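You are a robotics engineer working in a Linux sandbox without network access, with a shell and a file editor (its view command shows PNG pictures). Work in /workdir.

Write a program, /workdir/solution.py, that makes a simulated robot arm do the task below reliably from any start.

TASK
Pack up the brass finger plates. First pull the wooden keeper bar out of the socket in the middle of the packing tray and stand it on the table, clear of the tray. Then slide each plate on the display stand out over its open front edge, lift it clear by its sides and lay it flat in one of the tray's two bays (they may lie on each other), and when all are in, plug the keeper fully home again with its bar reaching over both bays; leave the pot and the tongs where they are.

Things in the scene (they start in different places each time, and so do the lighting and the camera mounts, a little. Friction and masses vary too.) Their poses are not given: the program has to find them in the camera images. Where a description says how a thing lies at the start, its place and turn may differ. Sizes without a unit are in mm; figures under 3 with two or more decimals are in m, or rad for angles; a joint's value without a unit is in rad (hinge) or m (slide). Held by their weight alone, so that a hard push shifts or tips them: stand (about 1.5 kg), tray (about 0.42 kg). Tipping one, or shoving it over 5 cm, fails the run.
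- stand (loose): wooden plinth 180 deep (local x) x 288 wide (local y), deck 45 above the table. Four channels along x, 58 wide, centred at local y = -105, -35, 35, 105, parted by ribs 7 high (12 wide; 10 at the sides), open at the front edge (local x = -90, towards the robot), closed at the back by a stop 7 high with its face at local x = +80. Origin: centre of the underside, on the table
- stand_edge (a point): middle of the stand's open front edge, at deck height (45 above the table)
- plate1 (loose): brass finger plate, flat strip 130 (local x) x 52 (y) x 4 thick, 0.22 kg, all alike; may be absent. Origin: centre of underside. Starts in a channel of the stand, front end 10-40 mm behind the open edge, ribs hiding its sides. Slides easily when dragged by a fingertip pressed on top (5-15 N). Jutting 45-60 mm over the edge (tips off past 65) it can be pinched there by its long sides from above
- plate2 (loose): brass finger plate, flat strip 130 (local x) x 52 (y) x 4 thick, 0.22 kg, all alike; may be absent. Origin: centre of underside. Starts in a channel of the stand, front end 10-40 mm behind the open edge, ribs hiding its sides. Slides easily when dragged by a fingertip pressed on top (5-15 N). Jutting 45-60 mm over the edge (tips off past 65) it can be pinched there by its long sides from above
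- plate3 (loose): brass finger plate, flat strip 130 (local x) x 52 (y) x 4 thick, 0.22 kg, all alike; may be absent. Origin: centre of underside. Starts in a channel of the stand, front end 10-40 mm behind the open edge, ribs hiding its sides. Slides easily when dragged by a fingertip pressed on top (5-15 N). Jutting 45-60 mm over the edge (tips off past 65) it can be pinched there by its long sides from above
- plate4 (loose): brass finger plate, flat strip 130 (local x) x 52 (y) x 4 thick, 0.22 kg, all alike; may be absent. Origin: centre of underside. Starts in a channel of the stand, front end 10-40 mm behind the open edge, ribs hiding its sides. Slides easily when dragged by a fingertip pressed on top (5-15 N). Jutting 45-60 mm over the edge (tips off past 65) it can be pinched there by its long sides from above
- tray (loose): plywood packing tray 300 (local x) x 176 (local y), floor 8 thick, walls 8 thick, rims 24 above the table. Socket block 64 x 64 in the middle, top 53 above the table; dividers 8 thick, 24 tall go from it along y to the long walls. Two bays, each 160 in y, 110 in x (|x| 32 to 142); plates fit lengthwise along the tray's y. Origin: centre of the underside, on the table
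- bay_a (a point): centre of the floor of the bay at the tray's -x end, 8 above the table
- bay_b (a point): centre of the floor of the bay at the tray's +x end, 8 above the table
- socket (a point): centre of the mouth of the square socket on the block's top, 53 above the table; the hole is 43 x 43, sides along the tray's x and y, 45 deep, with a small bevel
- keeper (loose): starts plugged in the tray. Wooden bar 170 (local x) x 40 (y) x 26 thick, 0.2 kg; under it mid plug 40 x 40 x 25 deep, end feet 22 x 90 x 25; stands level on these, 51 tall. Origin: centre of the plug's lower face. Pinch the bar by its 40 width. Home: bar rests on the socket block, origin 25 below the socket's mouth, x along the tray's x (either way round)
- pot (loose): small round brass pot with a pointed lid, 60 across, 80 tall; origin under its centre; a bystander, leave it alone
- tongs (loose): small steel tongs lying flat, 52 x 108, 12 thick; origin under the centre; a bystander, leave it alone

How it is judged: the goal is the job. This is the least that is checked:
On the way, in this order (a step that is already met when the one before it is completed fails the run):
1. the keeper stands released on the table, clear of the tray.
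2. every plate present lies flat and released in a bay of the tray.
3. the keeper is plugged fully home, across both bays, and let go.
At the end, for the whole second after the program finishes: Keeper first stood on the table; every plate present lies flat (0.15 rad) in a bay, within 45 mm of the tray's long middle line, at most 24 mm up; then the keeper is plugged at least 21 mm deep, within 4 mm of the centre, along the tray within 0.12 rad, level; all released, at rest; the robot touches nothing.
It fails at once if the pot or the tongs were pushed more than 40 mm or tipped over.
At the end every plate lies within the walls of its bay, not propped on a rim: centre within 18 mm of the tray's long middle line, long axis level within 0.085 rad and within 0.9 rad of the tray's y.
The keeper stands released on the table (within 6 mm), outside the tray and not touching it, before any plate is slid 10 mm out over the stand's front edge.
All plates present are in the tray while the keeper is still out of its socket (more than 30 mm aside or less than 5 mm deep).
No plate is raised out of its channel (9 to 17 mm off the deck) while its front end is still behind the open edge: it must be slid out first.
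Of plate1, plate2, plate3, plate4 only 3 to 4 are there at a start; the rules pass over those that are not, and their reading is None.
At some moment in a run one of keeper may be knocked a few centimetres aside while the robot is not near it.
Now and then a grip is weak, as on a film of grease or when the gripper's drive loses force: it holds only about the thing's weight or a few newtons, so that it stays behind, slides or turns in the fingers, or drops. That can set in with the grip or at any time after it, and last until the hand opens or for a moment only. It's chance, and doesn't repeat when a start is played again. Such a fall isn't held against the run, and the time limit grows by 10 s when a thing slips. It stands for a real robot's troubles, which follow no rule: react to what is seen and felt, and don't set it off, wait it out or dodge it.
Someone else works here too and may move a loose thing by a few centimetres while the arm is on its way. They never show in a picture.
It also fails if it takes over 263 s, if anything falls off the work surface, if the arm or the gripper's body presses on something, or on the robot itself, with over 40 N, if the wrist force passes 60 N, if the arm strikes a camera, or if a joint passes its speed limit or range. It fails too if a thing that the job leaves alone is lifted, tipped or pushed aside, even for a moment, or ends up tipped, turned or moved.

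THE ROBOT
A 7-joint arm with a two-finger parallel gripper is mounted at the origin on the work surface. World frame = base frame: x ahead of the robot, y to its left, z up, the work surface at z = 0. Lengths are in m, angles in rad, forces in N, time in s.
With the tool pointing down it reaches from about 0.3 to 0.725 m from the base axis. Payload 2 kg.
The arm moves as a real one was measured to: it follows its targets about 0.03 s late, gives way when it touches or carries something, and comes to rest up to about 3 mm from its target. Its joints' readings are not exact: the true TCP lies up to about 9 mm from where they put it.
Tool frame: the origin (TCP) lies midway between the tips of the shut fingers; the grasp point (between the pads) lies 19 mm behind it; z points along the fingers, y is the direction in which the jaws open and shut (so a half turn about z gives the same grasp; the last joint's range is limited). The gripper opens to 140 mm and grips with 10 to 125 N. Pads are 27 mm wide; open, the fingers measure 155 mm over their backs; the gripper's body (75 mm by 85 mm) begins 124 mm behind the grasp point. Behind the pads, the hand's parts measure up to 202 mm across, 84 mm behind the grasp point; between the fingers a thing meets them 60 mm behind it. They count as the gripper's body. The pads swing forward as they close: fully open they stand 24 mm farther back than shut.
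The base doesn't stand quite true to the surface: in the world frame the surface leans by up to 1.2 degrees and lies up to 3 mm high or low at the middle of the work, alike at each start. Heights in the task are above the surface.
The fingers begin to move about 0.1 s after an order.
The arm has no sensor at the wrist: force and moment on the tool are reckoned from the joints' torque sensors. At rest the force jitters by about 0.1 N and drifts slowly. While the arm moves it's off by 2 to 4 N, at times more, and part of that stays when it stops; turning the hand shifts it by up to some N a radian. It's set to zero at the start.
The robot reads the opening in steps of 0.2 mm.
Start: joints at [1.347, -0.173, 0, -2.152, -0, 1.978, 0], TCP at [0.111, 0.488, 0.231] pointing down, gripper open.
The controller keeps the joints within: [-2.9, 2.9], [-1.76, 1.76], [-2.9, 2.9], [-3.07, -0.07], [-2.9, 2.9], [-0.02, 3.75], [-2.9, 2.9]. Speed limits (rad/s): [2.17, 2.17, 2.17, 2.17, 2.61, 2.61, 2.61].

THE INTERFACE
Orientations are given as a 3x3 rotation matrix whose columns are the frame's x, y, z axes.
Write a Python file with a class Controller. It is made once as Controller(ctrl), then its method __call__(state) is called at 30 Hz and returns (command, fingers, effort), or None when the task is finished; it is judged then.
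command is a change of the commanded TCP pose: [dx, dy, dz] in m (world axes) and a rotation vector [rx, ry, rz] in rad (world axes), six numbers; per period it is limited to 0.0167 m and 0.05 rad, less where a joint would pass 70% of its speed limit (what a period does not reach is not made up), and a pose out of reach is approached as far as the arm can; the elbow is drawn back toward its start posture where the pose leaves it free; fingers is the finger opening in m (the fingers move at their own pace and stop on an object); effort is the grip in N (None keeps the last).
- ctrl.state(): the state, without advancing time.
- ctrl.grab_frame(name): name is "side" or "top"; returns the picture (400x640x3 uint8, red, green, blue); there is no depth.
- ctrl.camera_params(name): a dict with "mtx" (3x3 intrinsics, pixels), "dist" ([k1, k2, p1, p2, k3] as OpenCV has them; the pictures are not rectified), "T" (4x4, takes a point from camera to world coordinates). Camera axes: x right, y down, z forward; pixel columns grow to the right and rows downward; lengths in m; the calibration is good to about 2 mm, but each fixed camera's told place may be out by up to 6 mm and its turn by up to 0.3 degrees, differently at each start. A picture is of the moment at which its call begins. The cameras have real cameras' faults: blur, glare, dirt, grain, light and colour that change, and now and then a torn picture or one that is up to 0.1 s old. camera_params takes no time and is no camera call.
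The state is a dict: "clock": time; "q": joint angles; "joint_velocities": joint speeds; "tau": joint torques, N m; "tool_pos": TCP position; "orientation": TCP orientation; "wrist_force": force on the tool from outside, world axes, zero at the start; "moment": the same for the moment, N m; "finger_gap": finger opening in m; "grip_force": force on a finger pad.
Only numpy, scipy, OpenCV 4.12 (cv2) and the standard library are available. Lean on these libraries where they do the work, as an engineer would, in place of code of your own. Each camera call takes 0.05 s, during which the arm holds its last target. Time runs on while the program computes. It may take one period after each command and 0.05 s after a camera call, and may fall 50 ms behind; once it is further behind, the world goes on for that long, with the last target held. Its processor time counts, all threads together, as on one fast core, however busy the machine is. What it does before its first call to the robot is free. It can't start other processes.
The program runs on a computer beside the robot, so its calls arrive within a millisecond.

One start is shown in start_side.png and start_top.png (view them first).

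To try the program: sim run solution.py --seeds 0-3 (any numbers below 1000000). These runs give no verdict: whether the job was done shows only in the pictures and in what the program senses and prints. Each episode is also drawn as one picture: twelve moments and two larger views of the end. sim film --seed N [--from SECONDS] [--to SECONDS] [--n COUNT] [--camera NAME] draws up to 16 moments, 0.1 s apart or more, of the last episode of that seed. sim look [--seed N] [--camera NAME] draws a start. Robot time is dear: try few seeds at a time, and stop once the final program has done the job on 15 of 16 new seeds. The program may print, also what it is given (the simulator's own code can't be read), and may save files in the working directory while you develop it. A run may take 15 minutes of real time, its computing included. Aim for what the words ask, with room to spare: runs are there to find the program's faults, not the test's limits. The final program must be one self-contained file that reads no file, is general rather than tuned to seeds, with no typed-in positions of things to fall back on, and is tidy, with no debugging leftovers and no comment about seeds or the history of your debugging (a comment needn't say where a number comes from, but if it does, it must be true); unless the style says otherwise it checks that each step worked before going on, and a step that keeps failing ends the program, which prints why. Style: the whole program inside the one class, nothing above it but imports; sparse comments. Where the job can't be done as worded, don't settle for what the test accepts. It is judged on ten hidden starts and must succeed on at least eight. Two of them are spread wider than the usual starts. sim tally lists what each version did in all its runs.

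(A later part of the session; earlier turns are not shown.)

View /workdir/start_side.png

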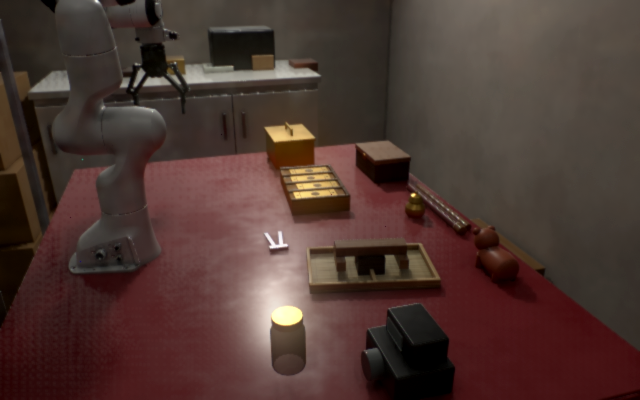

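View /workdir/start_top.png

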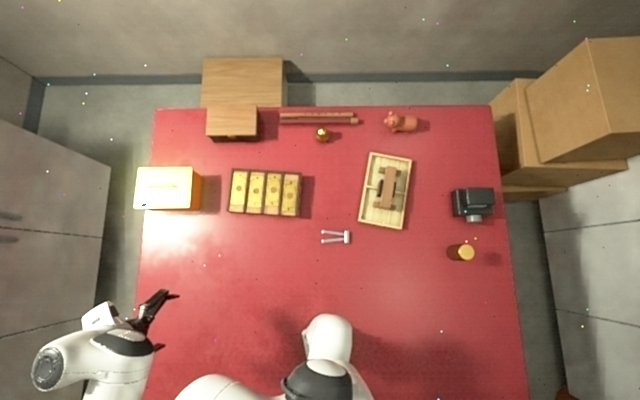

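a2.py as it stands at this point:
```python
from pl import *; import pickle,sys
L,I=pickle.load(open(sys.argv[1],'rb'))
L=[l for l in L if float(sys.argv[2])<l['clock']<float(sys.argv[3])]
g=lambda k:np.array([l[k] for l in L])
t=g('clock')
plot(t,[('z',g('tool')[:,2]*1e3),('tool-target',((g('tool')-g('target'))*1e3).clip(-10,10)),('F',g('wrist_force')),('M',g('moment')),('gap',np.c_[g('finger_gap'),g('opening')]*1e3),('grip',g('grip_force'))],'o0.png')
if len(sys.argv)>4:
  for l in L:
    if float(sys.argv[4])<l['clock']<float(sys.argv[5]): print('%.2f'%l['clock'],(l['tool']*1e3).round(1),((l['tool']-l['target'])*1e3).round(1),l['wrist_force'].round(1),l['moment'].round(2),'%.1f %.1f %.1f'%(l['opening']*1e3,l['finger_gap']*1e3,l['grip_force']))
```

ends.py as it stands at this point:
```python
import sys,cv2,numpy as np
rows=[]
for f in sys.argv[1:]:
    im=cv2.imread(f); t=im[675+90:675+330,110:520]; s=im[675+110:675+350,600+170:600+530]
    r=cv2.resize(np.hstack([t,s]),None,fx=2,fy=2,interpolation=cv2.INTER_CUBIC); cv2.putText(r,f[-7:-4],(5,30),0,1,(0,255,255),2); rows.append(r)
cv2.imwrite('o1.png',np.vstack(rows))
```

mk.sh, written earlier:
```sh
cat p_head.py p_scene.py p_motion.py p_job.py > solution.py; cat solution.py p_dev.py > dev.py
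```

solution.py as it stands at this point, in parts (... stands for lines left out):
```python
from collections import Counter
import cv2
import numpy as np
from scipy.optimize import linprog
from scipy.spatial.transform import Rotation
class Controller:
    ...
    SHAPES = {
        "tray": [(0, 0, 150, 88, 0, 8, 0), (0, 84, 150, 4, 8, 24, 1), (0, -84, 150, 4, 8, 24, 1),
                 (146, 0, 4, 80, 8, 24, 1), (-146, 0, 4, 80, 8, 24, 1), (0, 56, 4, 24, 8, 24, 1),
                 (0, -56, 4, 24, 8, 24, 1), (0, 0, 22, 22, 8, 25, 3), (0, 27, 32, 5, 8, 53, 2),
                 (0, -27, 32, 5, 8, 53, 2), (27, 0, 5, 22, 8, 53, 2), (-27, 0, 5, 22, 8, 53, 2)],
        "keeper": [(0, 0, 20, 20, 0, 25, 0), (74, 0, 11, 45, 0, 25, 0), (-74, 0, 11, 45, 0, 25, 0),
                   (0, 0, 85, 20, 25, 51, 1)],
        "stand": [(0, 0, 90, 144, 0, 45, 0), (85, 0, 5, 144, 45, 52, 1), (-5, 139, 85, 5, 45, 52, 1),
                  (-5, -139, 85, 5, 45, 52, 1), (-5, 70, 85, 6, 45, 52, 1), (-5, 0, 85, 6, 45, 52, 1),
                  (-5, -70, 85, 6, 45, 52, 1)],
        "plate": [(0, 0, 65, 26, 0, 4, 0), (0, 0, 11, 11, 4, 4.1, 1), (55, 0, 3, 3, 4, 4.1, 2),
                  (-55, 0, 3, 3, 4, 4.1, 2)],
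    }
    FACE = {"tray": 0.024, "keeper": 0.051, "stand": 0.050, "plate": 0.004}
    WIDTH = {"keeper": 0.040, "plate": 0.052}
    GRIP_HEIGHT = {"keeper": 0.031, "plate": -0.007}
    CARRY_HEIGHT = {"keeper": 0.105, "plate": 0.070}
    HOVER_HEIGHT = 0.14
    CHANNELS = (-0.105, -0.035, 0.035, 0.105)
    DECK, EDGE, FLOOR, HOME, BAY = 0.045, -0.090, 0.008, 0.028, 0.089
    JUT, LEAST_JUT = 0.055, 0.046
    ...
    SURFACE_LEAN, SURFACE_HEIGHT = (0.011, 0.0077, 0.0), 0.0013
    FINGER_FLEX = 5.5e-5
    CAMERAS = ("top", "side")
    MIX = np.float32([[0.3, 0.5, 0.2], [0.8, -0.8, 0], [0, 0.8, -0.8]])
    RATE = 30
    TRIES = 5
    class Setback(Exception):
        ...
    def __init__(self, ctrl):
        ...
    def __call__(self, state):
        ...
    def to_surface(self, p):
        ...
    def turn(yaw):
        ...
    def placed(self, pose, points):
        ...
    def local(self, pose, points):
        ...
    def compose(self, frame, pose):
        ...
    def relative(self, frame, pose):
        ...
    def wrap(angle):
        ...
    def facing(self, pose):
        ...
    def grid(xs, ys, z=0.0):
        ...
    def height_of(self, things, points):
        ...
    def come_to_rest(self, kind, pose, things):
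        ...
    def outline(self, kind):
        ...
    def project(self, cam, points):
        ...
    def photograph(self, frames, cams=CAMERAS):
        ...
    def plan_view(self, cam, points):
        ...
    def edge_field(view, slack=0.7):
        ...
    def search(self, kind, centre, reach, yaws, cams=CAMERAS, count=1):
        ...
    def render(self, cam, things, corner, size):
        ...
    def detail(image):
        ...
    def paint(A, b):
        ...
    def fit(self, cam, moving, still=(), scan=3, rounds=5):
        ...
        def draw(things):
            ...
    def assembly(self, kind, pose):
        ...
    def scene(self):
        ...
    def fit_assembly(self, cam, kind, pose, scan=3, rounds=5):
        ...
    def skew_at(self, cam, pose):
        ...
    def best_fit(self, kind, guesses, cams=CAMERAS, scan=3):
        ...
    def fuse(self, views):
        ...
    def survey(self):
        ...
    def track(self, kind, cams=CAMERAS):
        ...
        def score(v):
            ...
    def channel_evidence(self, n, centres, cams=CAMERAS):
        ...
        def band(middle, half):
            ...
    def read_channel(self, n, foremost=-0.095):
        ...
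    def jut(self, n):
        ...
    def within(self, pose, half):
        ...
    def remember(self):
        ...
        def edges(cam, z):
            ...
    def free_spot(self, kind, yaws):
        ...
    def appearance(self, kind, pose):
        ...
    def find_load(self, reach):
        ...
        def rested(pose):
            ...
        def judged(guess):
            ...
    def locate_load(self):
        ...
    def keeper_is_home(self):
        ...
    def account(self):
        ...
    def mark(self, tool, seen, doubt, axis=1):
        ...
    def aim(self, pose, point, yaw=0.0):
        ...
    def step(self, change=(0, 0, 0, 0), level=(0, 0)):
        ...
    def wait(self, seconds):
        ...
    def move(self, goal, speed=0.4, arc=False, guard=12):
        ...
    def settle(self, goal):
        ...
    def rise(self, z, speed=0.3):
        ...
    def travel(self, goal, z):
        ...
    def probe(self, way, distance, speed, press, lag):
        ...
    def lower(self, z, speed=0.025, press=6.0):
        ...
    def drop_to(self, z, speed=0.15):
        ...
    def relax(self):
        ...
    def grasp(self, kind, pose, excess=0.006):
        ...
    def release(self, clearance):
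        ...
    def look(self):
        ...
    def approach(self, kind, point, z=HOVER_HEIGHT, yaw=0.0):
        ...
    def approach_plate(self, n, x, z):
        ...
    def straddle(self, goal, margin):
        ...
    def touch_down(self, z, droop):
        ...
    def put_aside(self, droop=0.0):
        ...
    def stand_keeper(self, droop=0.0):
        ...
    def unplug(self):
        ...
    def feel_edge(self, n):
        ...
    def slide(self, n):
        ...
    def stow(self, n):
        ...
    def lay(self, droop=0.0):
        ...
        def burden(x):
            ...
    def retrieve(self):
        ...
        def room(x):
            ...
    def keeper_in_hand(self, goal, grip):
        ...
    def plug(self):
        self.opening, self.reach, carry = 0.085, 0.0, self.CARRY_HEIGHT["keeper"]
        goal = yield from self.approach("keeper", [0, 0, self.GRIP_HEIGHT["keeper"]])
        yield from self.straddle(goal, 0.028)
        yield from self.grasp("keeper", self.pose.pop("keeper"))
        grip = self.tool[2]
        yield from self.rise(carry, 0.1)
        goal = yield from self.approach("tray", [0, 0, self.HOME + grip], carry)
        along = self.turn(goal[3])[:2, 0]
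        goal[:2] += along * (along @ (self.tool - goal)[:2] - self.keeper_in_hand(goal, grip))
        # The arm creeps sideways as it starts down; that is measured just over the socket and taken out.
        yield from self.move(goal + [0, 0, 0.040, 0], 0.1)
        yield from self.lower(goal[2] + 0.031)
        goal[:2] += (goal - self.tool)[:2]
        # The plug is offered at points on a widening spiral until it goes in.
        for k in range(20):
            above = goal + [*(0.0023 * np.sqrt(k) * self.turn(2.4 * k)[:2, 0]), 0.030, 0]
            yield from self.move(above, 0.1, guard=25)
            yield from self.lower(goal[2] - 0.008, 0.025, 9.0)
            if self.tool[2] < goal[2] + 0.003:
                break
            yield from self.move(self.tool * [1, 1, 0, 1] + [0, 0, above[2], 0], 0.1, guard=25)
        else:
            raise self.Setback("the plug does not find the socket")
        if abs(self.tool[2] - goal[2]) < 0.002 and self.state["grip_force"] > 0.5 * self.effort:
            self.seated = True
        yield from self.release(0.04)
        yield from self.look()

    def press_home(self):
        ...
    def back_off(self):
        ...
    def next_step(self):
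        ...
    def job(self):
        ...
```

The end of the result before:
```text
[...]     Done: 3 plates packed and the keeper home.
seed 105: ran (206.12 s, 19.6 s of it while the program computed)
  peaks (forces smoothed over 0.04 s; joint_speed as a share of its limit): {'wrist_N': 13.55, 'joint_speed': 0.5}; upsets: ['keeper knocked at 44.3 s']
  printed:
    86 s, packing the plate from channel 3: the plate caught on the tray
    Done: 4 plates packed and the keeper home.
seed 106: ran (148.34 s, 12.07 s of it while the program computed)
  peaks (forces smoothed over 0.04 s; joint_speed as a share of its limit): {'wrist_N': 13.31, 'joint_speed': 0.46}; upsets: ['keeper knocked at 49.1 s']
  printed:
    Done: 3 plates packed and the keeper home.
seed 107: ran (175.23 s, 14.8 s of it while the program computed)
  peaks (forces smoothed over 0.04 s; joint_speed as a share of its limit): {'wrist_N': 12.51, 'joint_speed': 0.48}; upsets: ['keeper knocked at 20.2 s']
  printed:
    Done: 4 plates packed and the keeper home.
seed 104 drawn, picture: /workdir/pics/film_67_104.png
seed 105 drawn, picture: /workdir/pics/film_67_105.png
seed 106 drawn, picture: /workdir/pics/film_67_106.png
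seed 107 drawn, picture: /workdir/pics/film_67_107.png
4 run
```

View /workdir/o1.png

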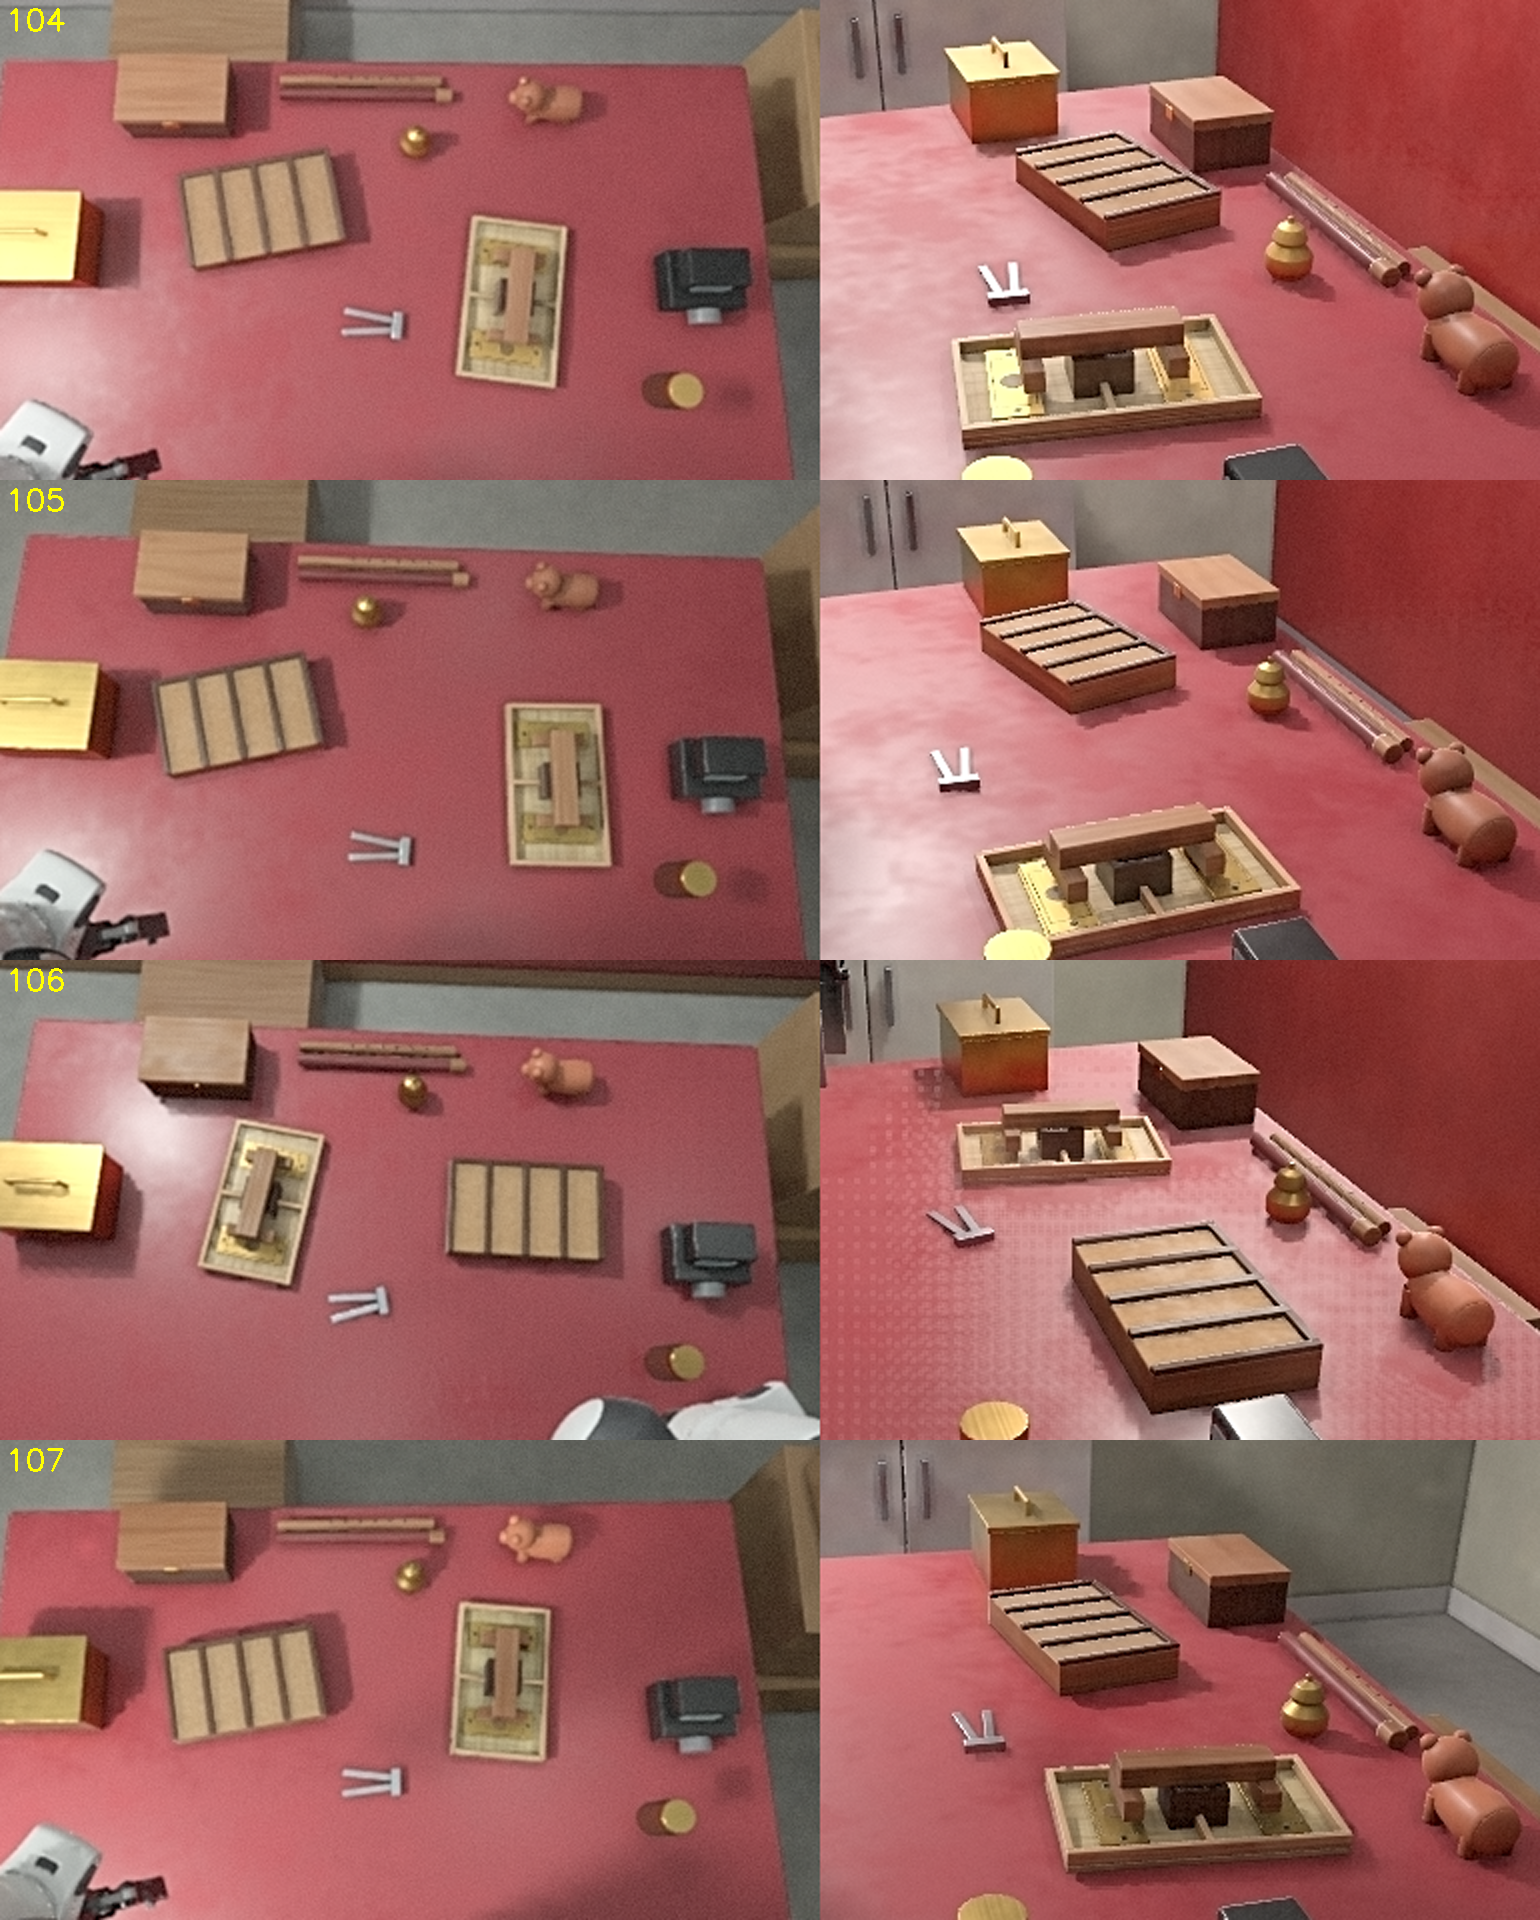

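```bash
cd /workdir && sim film --seed 104 --from 134 --to 172 --n 16 --camera side; sim film --seed 105 --from 70 --to 118 --n 16 --camera side
```

```text
picture: /workdir/pics/part_2_104.png
picture: /workdir/pics/part_3_105.png
```

View /workdir/pics/part_2_104.png

View /workdir/pics/part_3_105.png

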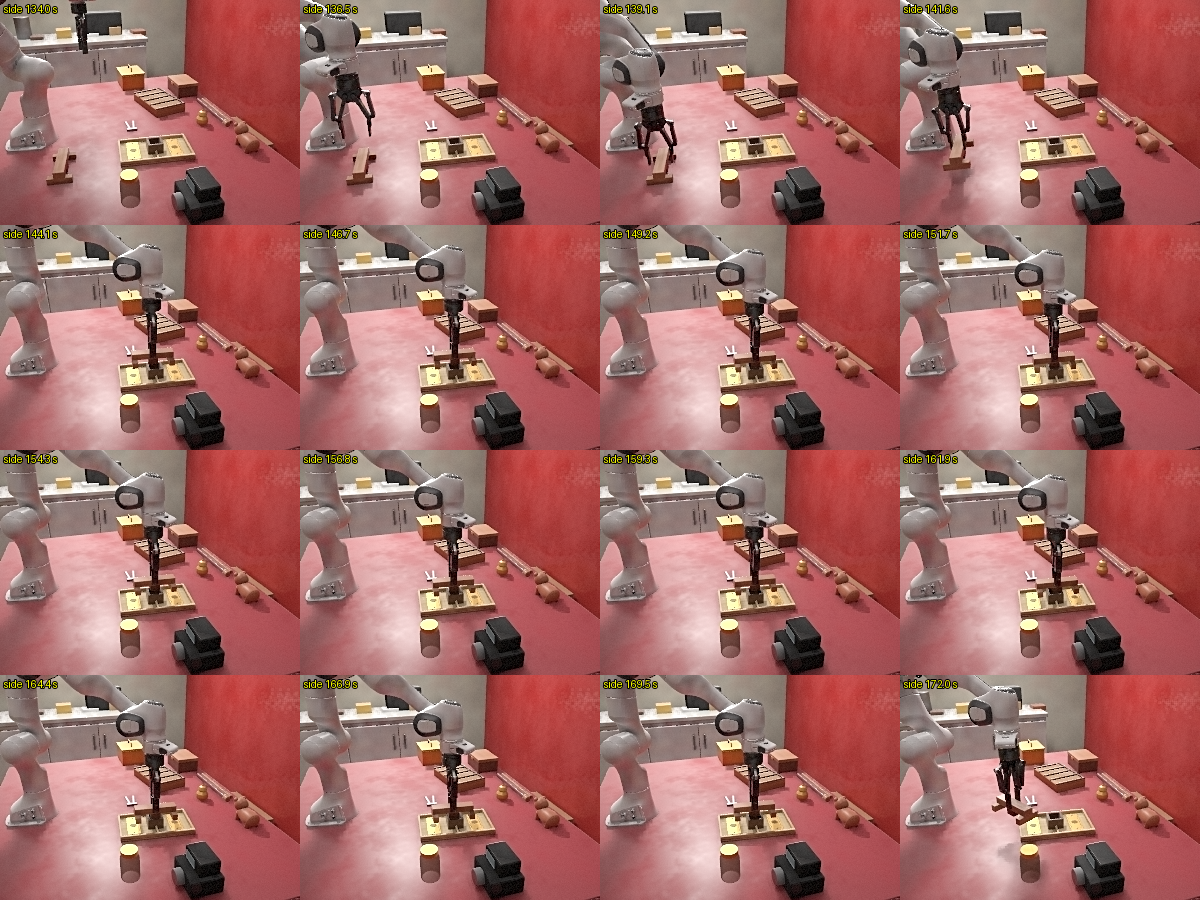

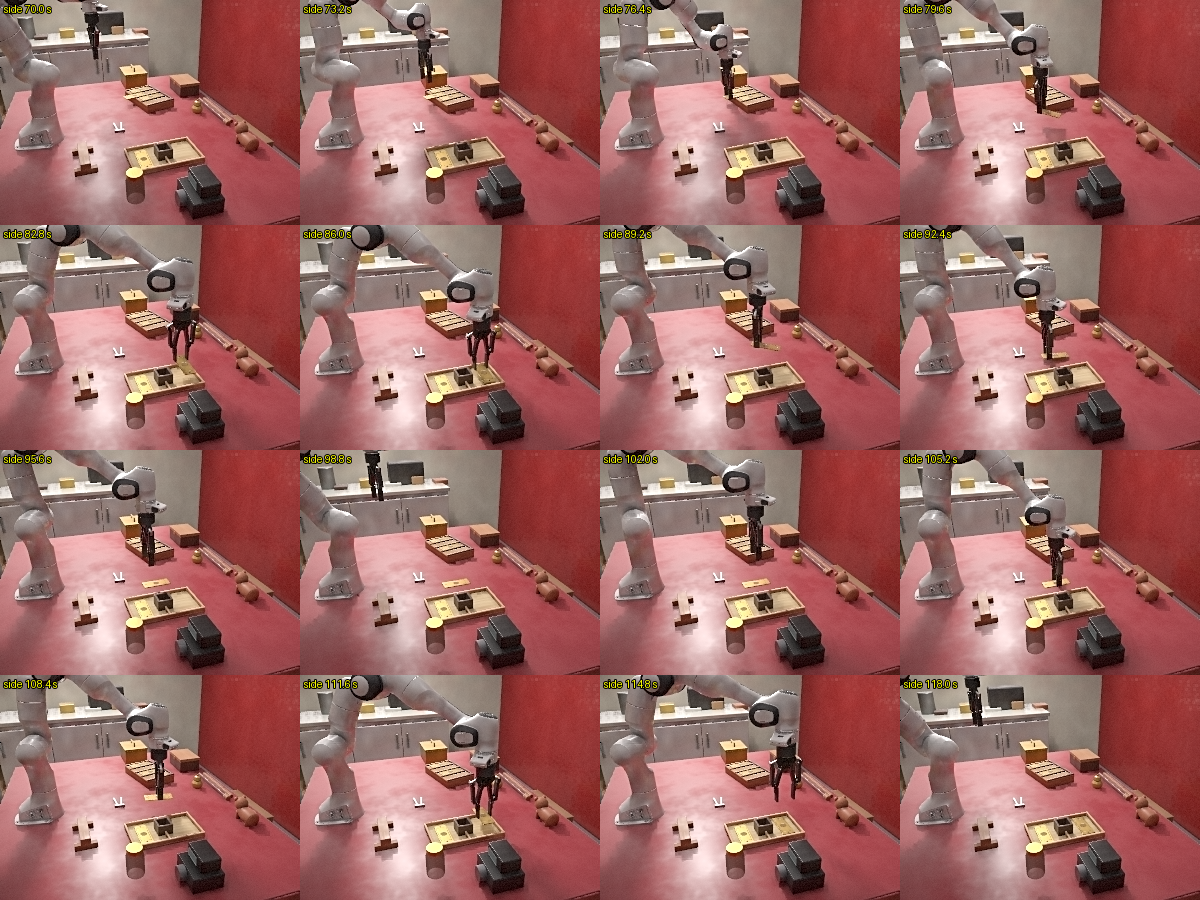

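```bash
cd /workdir && mv d/r*.pkl old/; sim run dev.py --seeds 104 | cut -c1-220
```

```text
seed 104: ran (159.07 s, 15.43 s of it while the program computed)
  peaks (forces smoothed over 0.04 s; joint_speed as a share of its limit): {'wrist_N': 11.55, 'joint_speed': 0.53}; upsets: ['keeper knocked at 27.9 s']
  printed:
    0.0 survey {'tray': array([ 0.458 , -0.2534,  0.    , -0.1214]), 'stand': array([0.6254, 0.2143, 0.    , 0.1963])} {0: (-4, 1.76), 1: (-14, 0.52), 2: (5, 2.36), 3: (7, 2.29)}
    22.8   mark -5.5 predicted 0.0
    22.8 look {'tray': [458, -253, -120, 0.48, 0.52], 'stand': [625, 214, 197, 0.72, 0.5], 'keeper': [150, -303, -1692, 0.62, 0.54]} laid None  {}
    22.8   mark 0.6 predicted 0.0
    30.5   mark 7.3 predicted -1.3
    42.7 look {'tray': [458, -253, -120, 0.48, 0.52], 'stand': [626, 214, 198, 0.69, 0.49], 'keeper': [86, -270, -1694, 0.64, 0.55]} laid None  {2: -78}
    60.8 look {'tray': [459, -253, -121, 0.47, 0.52], 'stand': [626, 214, 197, 0.71, 0.54], 'keeper': [86, -270, -1693, 0.63, 0.55]} laid [  -88.     1.     8. -1571.]  {}
    73.2 look {'tray': [459, -252, -121, 0.5, 0.53], 'stand': [625, 214, 199, 0.69, 0.53], 'keeper': [86, -270, -1694, 0.65, 0.54]} laid [  -88.     1.     8. -1571.]  {3: -78}
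    92.9 look {'tray': [459, -252, -121, 0.48, 0.52], 'stand': [626, 214, 196, 0.72, 0.58], 'keeper': [86, -270, -1693, 0.64, 0.54]} laid [  87.    2.    8. 1544.]  {}
    105.5   {0: (-79, 1.88)}
    123.5   find plate 0.08 [ 0.3698 -0.2331  0.0121  1.4514] 0.10 exp [ 0.3706 -0.2413  0.012   1.4501]
    123.5 look {'tray': [459, -252, -122, 0.51, 0.52], 'stand': [626, 214, 196, 0.72, 0.6], 'keeper': [86, -270, -1693, 0.63, 0.55]} laid [  -89.    -0.    12. -1570.]  {}
    132.6   {}
    144.8   in hand -0.0
    147.6   peck 24.3
    148.6   peck 24.3
    150.5   peck 0.6
    155.6 look {'tray': [459, -253, -121, 0.44, 0.34], 'stand': [626, 214, 195, 0.72, 0.62]} laid [  -89.    -0.    12. -1570.]  {}
    Done: 3 plates packed and the keeper home.
    /workdir/d/r17992386947.pkl weak at []
seed 104 drawn, picture: /workdir/pics/film_68_104.png
1 run
```

```bash
cd /workdir && sim film --seed 104 --from 143 --to 151 --n 16 --camera side; python3 - <<'E'
import cv2,numpy as np,glob
out=[]
for f,ks in (('pics/part_2_104.png',[4,5,6,7,9,11,12,14]),(sorted(glob.glob('pics/part_4_104.png'))[0],[2,4,8,9,10,12,14,15])):
    im=cv2.imread(f); c=[cv2.resize(im[k//4*225+110:k//4*225+175,k%4*300+112:k%4*300+202],None,fx=5,fy=5,interpolation=cv2.INTER_CUBIC) for k in ks]
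    out+= [np.hstack(c[:4]),np.hstack(c[4:])]
cv2.imwrite('o1.png',np.vstack(out))
E
python3 a2.py d/r17992386947.pkl 142 152
```

View /workdir/o1.png

View /workdir/o0.png

```text
picture: /workdir/pics/part_4_104.png
```

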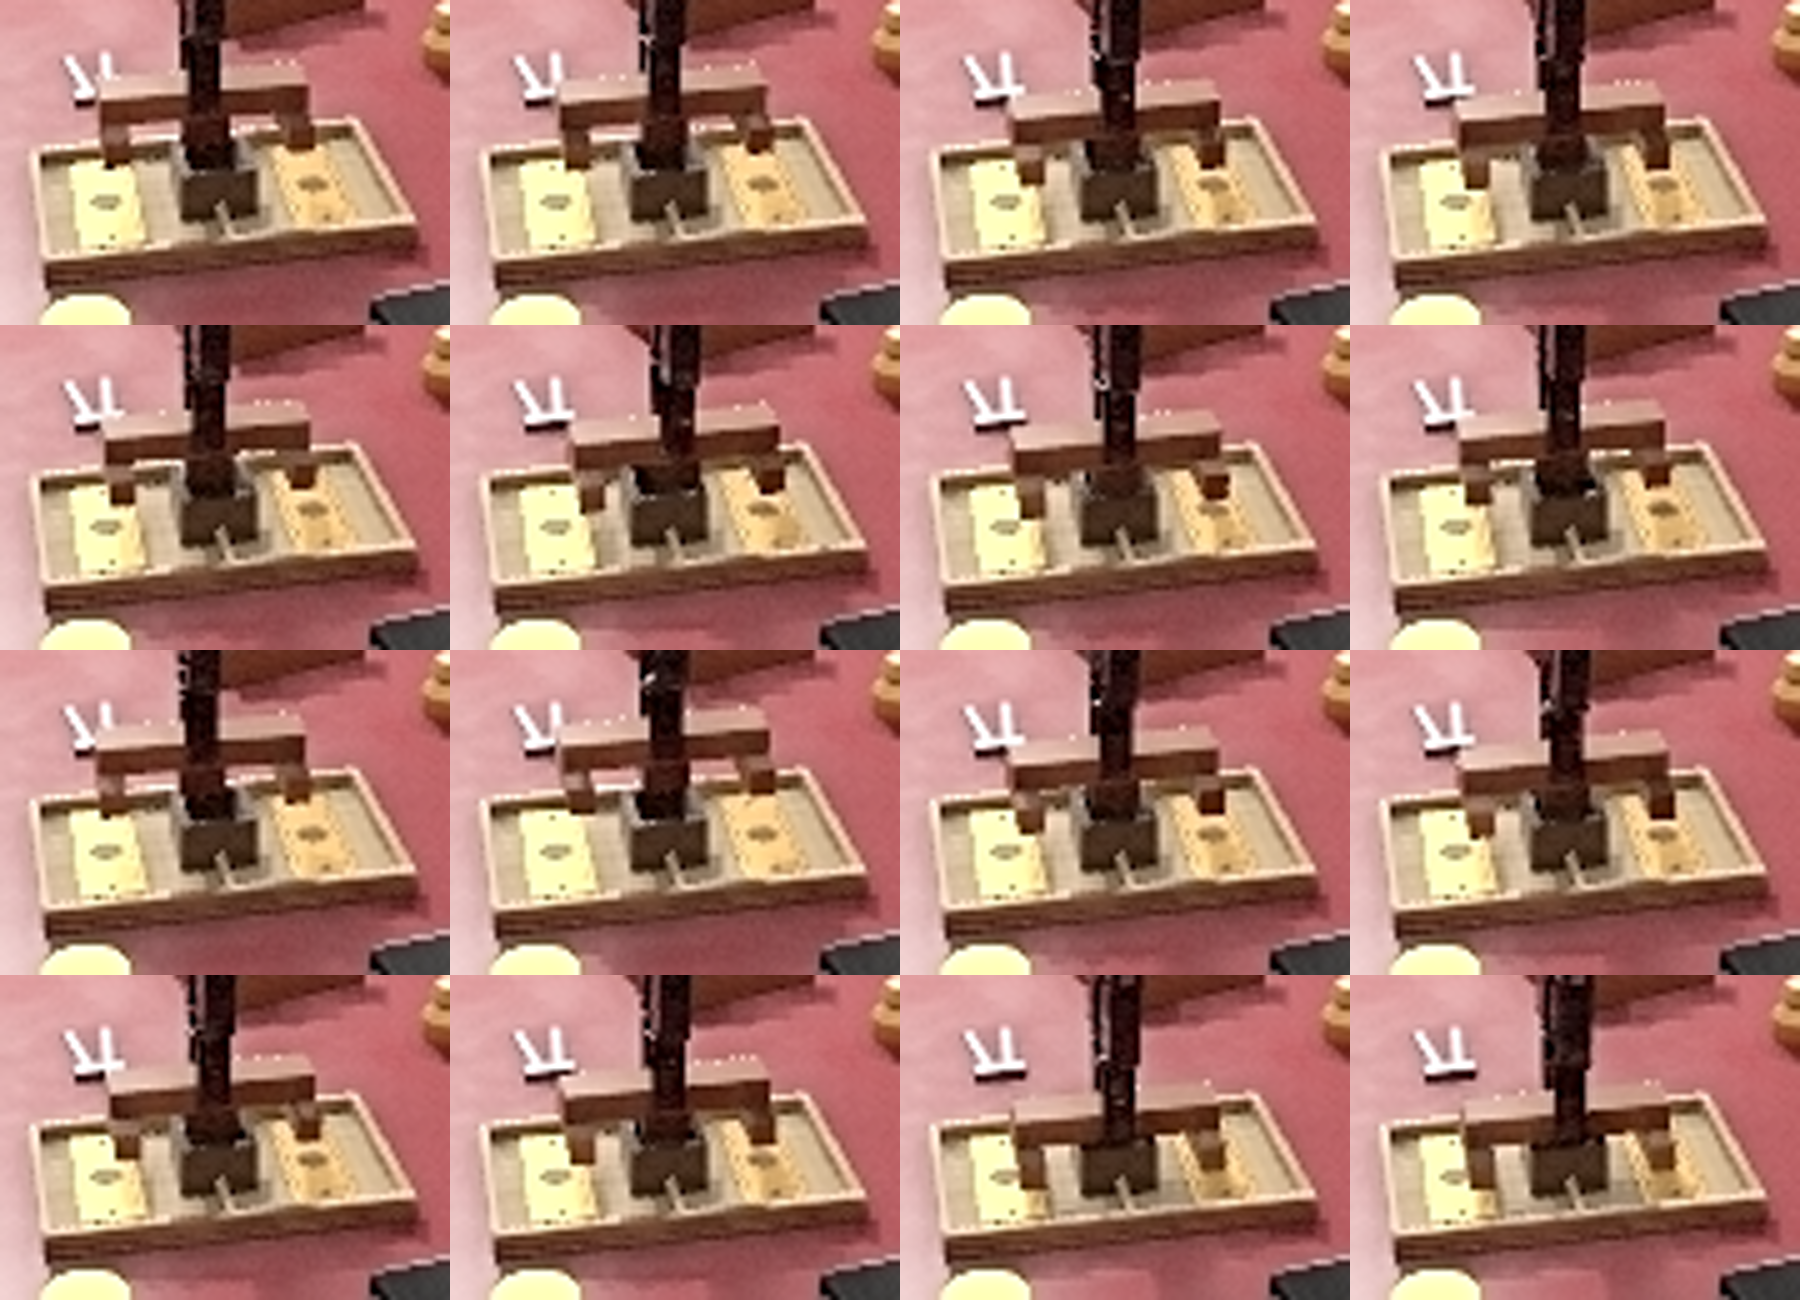

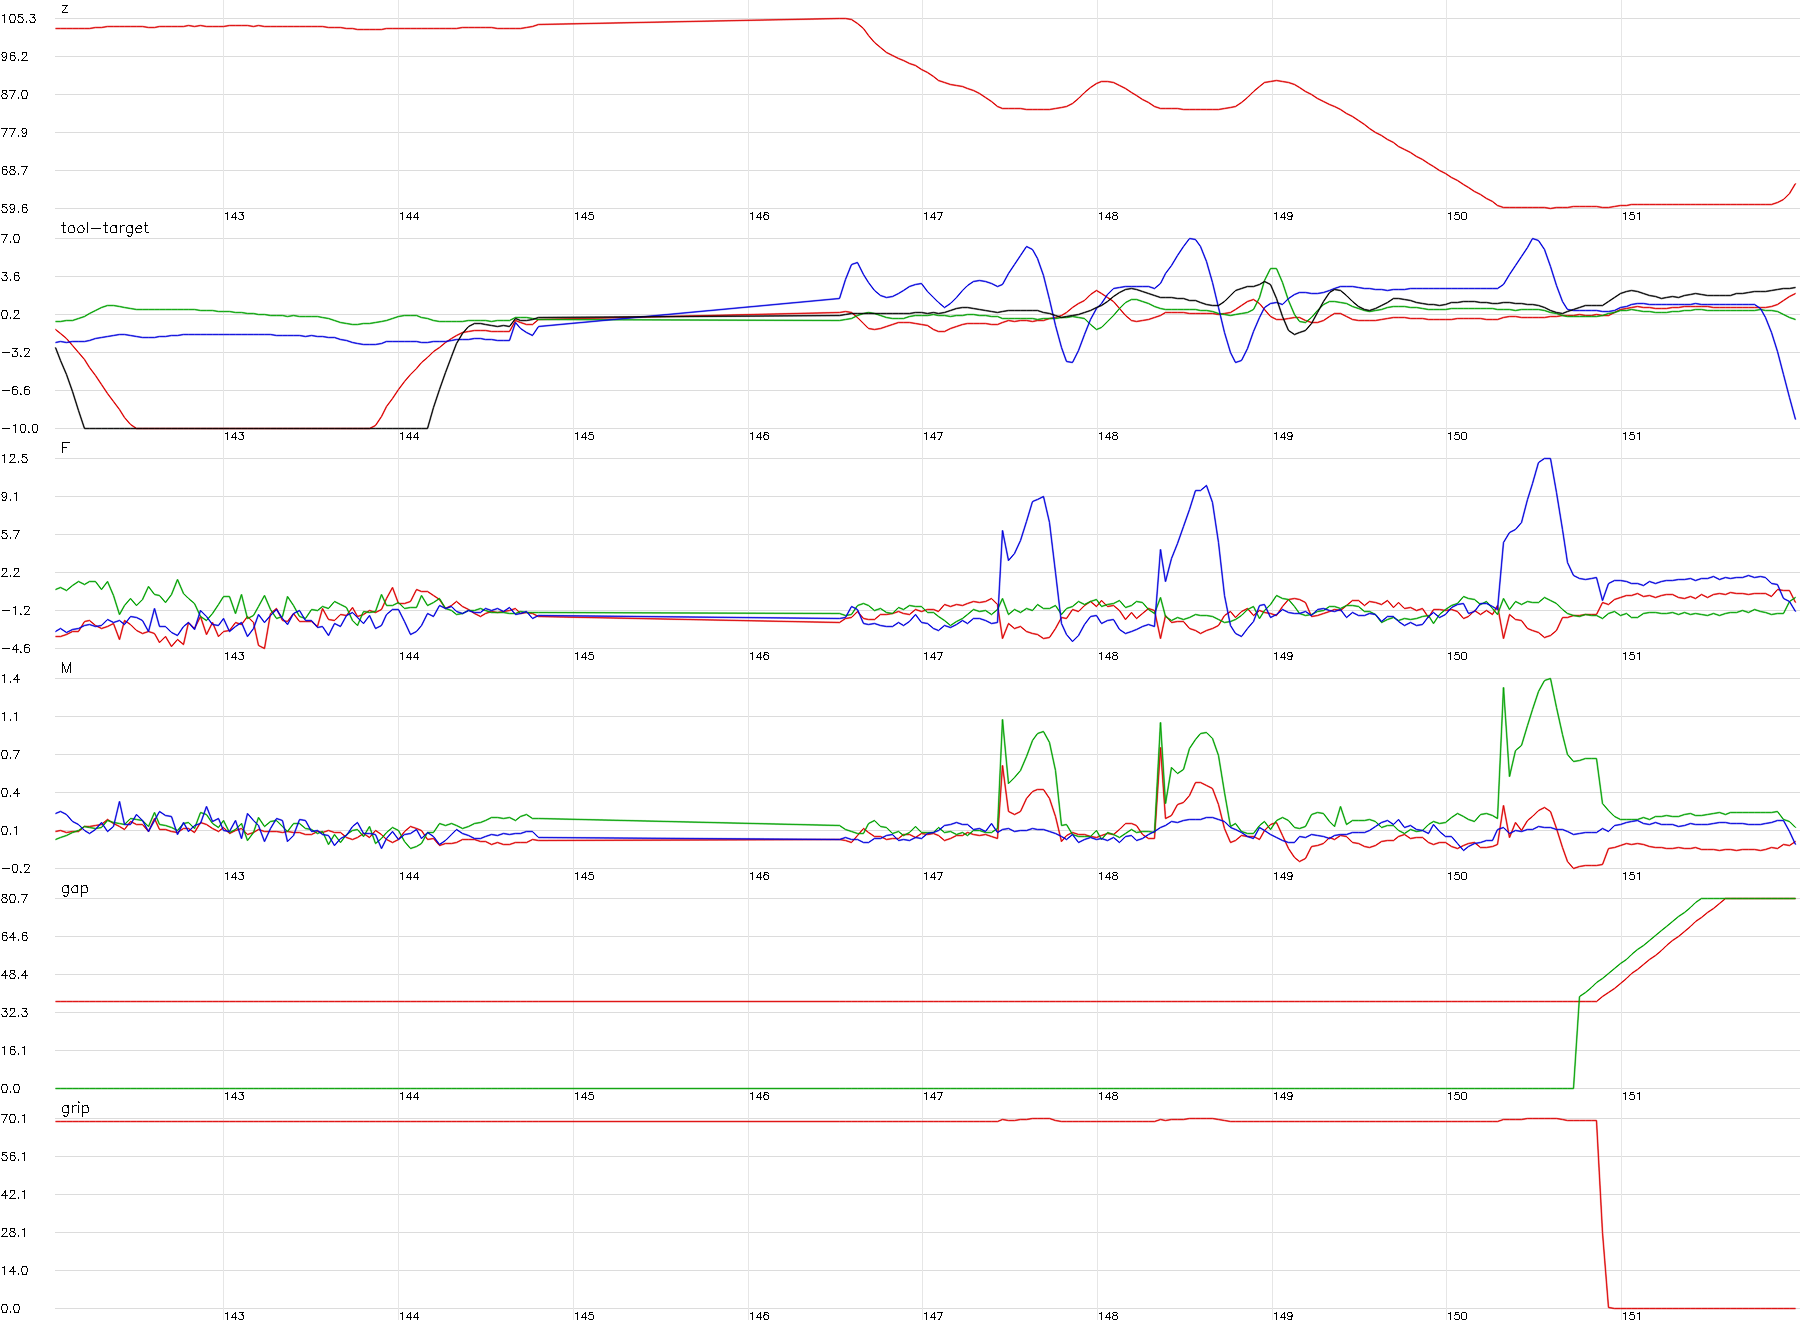

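```bash
cd /workdir && cat > e12.py <<'E'
import pickle,glob,numpy as np
np.set_printoptions(precision=1,suppress=True,linewidth=220)
for fn in sorted(glob.glob('old/r*.pkl')+glob.glob('d/r*.pkl')):
    try: L,S=pickle.load(open(fn,'rb')); tr=S[-1]['mem']['pose']['tray']
    except Exception as e: continue
    T=np.array([l['tool'] for l in L]); F=np.array([l['wrist_force'][2] for l in L]); t=np.array([l['clock'] for l in L])
    h=np.array([bool(l.get('held')) and l['finger_gap']<0.044 for l in L])
    m=h&(t>80)&(F>4)&(np.linalg.norm(T[:,:2]-tr[:2],axis=1)<0.03)&(T[:,2]<0.09)
    i=np.flatnonzero(m)
    if not len(i): continue
    i=i[np.r_[True,np.diff(t[i])>0.35]]
    c,s=np.cos(tr[3]),np.sin(tr[3]); d=(T[i,:2]-T[i[-1],:2])@np.array([[c,-s],[s,c]])*1e3
    print(fn[-10:-4],len(i),round(T[i[-1],2]*1e3),d[:-1].round(1).tolist()[:8])
E
python3 e12.py
```

```text
386947 3 60 [[-1.1, 2.3], [-2.4, 4.6]]
351294 6 60 [[-4.8, 1.8], [-6.4, 3.0], [-3.5, -0.9], [-3.3, 5.7], [-9.2, 0.4]]
351634 1 60 []
351832 3 60 [[-0.7, 3.1], [-2.5, 4.4]]
352088 3 60 [[-0.7, 3.4], [-2.4, 4.1]]
356755 1 60 []
357086 6 60 [[-3.9, 1.8], [-6.0, 3.0], [-3.3, -0.9], [-2.2, 5.4], [-8.1, 0.1]]
357212 6 60 [[-3.5, 4.2], [-5.0, 5.4], [-3.8, 0.0], [-1.1, 6.4], [-8.2, 2.9]]
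357222 1 60 []
366808 1 60 []
367130 6 59 [[4.1, 0.3], [2.9, 1.7], [4.0, -2.1], [7.0, 2.8], [-0.5, -0.0]]
367155 1 59 []
371195 1 60 []
379136 2 60 [[11.8, -2.2]]
```

```bash
cd /workdir && python3 - <<'E'
def rep(p,a,b):
    s=open(p).read(); assert a in s,(p,a); open(p,'w').write(s.replace(a,b))
rep('p_job.py','''        # The plug is offered at points on a widening spiral until it goes in.
        for k in range(20):
            above = goal + [*(0.0023 * np.sqrt(k) * self.turn(2.4 * k)[:2, 0]), 0.030, 0]
''','''        # The plug is offered at the points of a grid finer than its play, nearest first, until it goes in.
        offers = self.grid(*[0.0027 * np.arange(-3, 4)] * 2, 0.030).reshape(-1, 3)
        for offer in sorted(offers, key=lambda p: np.hypot(1.2 * p[0], p[1]))[:27]:
            above = self.compose(goal, [*offer, 0])
''')
E
sh mk.sh; md5sum solution.py; sim run solution.py --seeds 200-203 | tee r2.txt; python3 ends.py $(grep -o "/workdir/pics/[^ ]*" r2.txt)
```

View /workdir/o1.png

```text
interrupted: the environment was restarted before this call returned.
```

```text
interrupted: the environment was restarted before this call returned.
```

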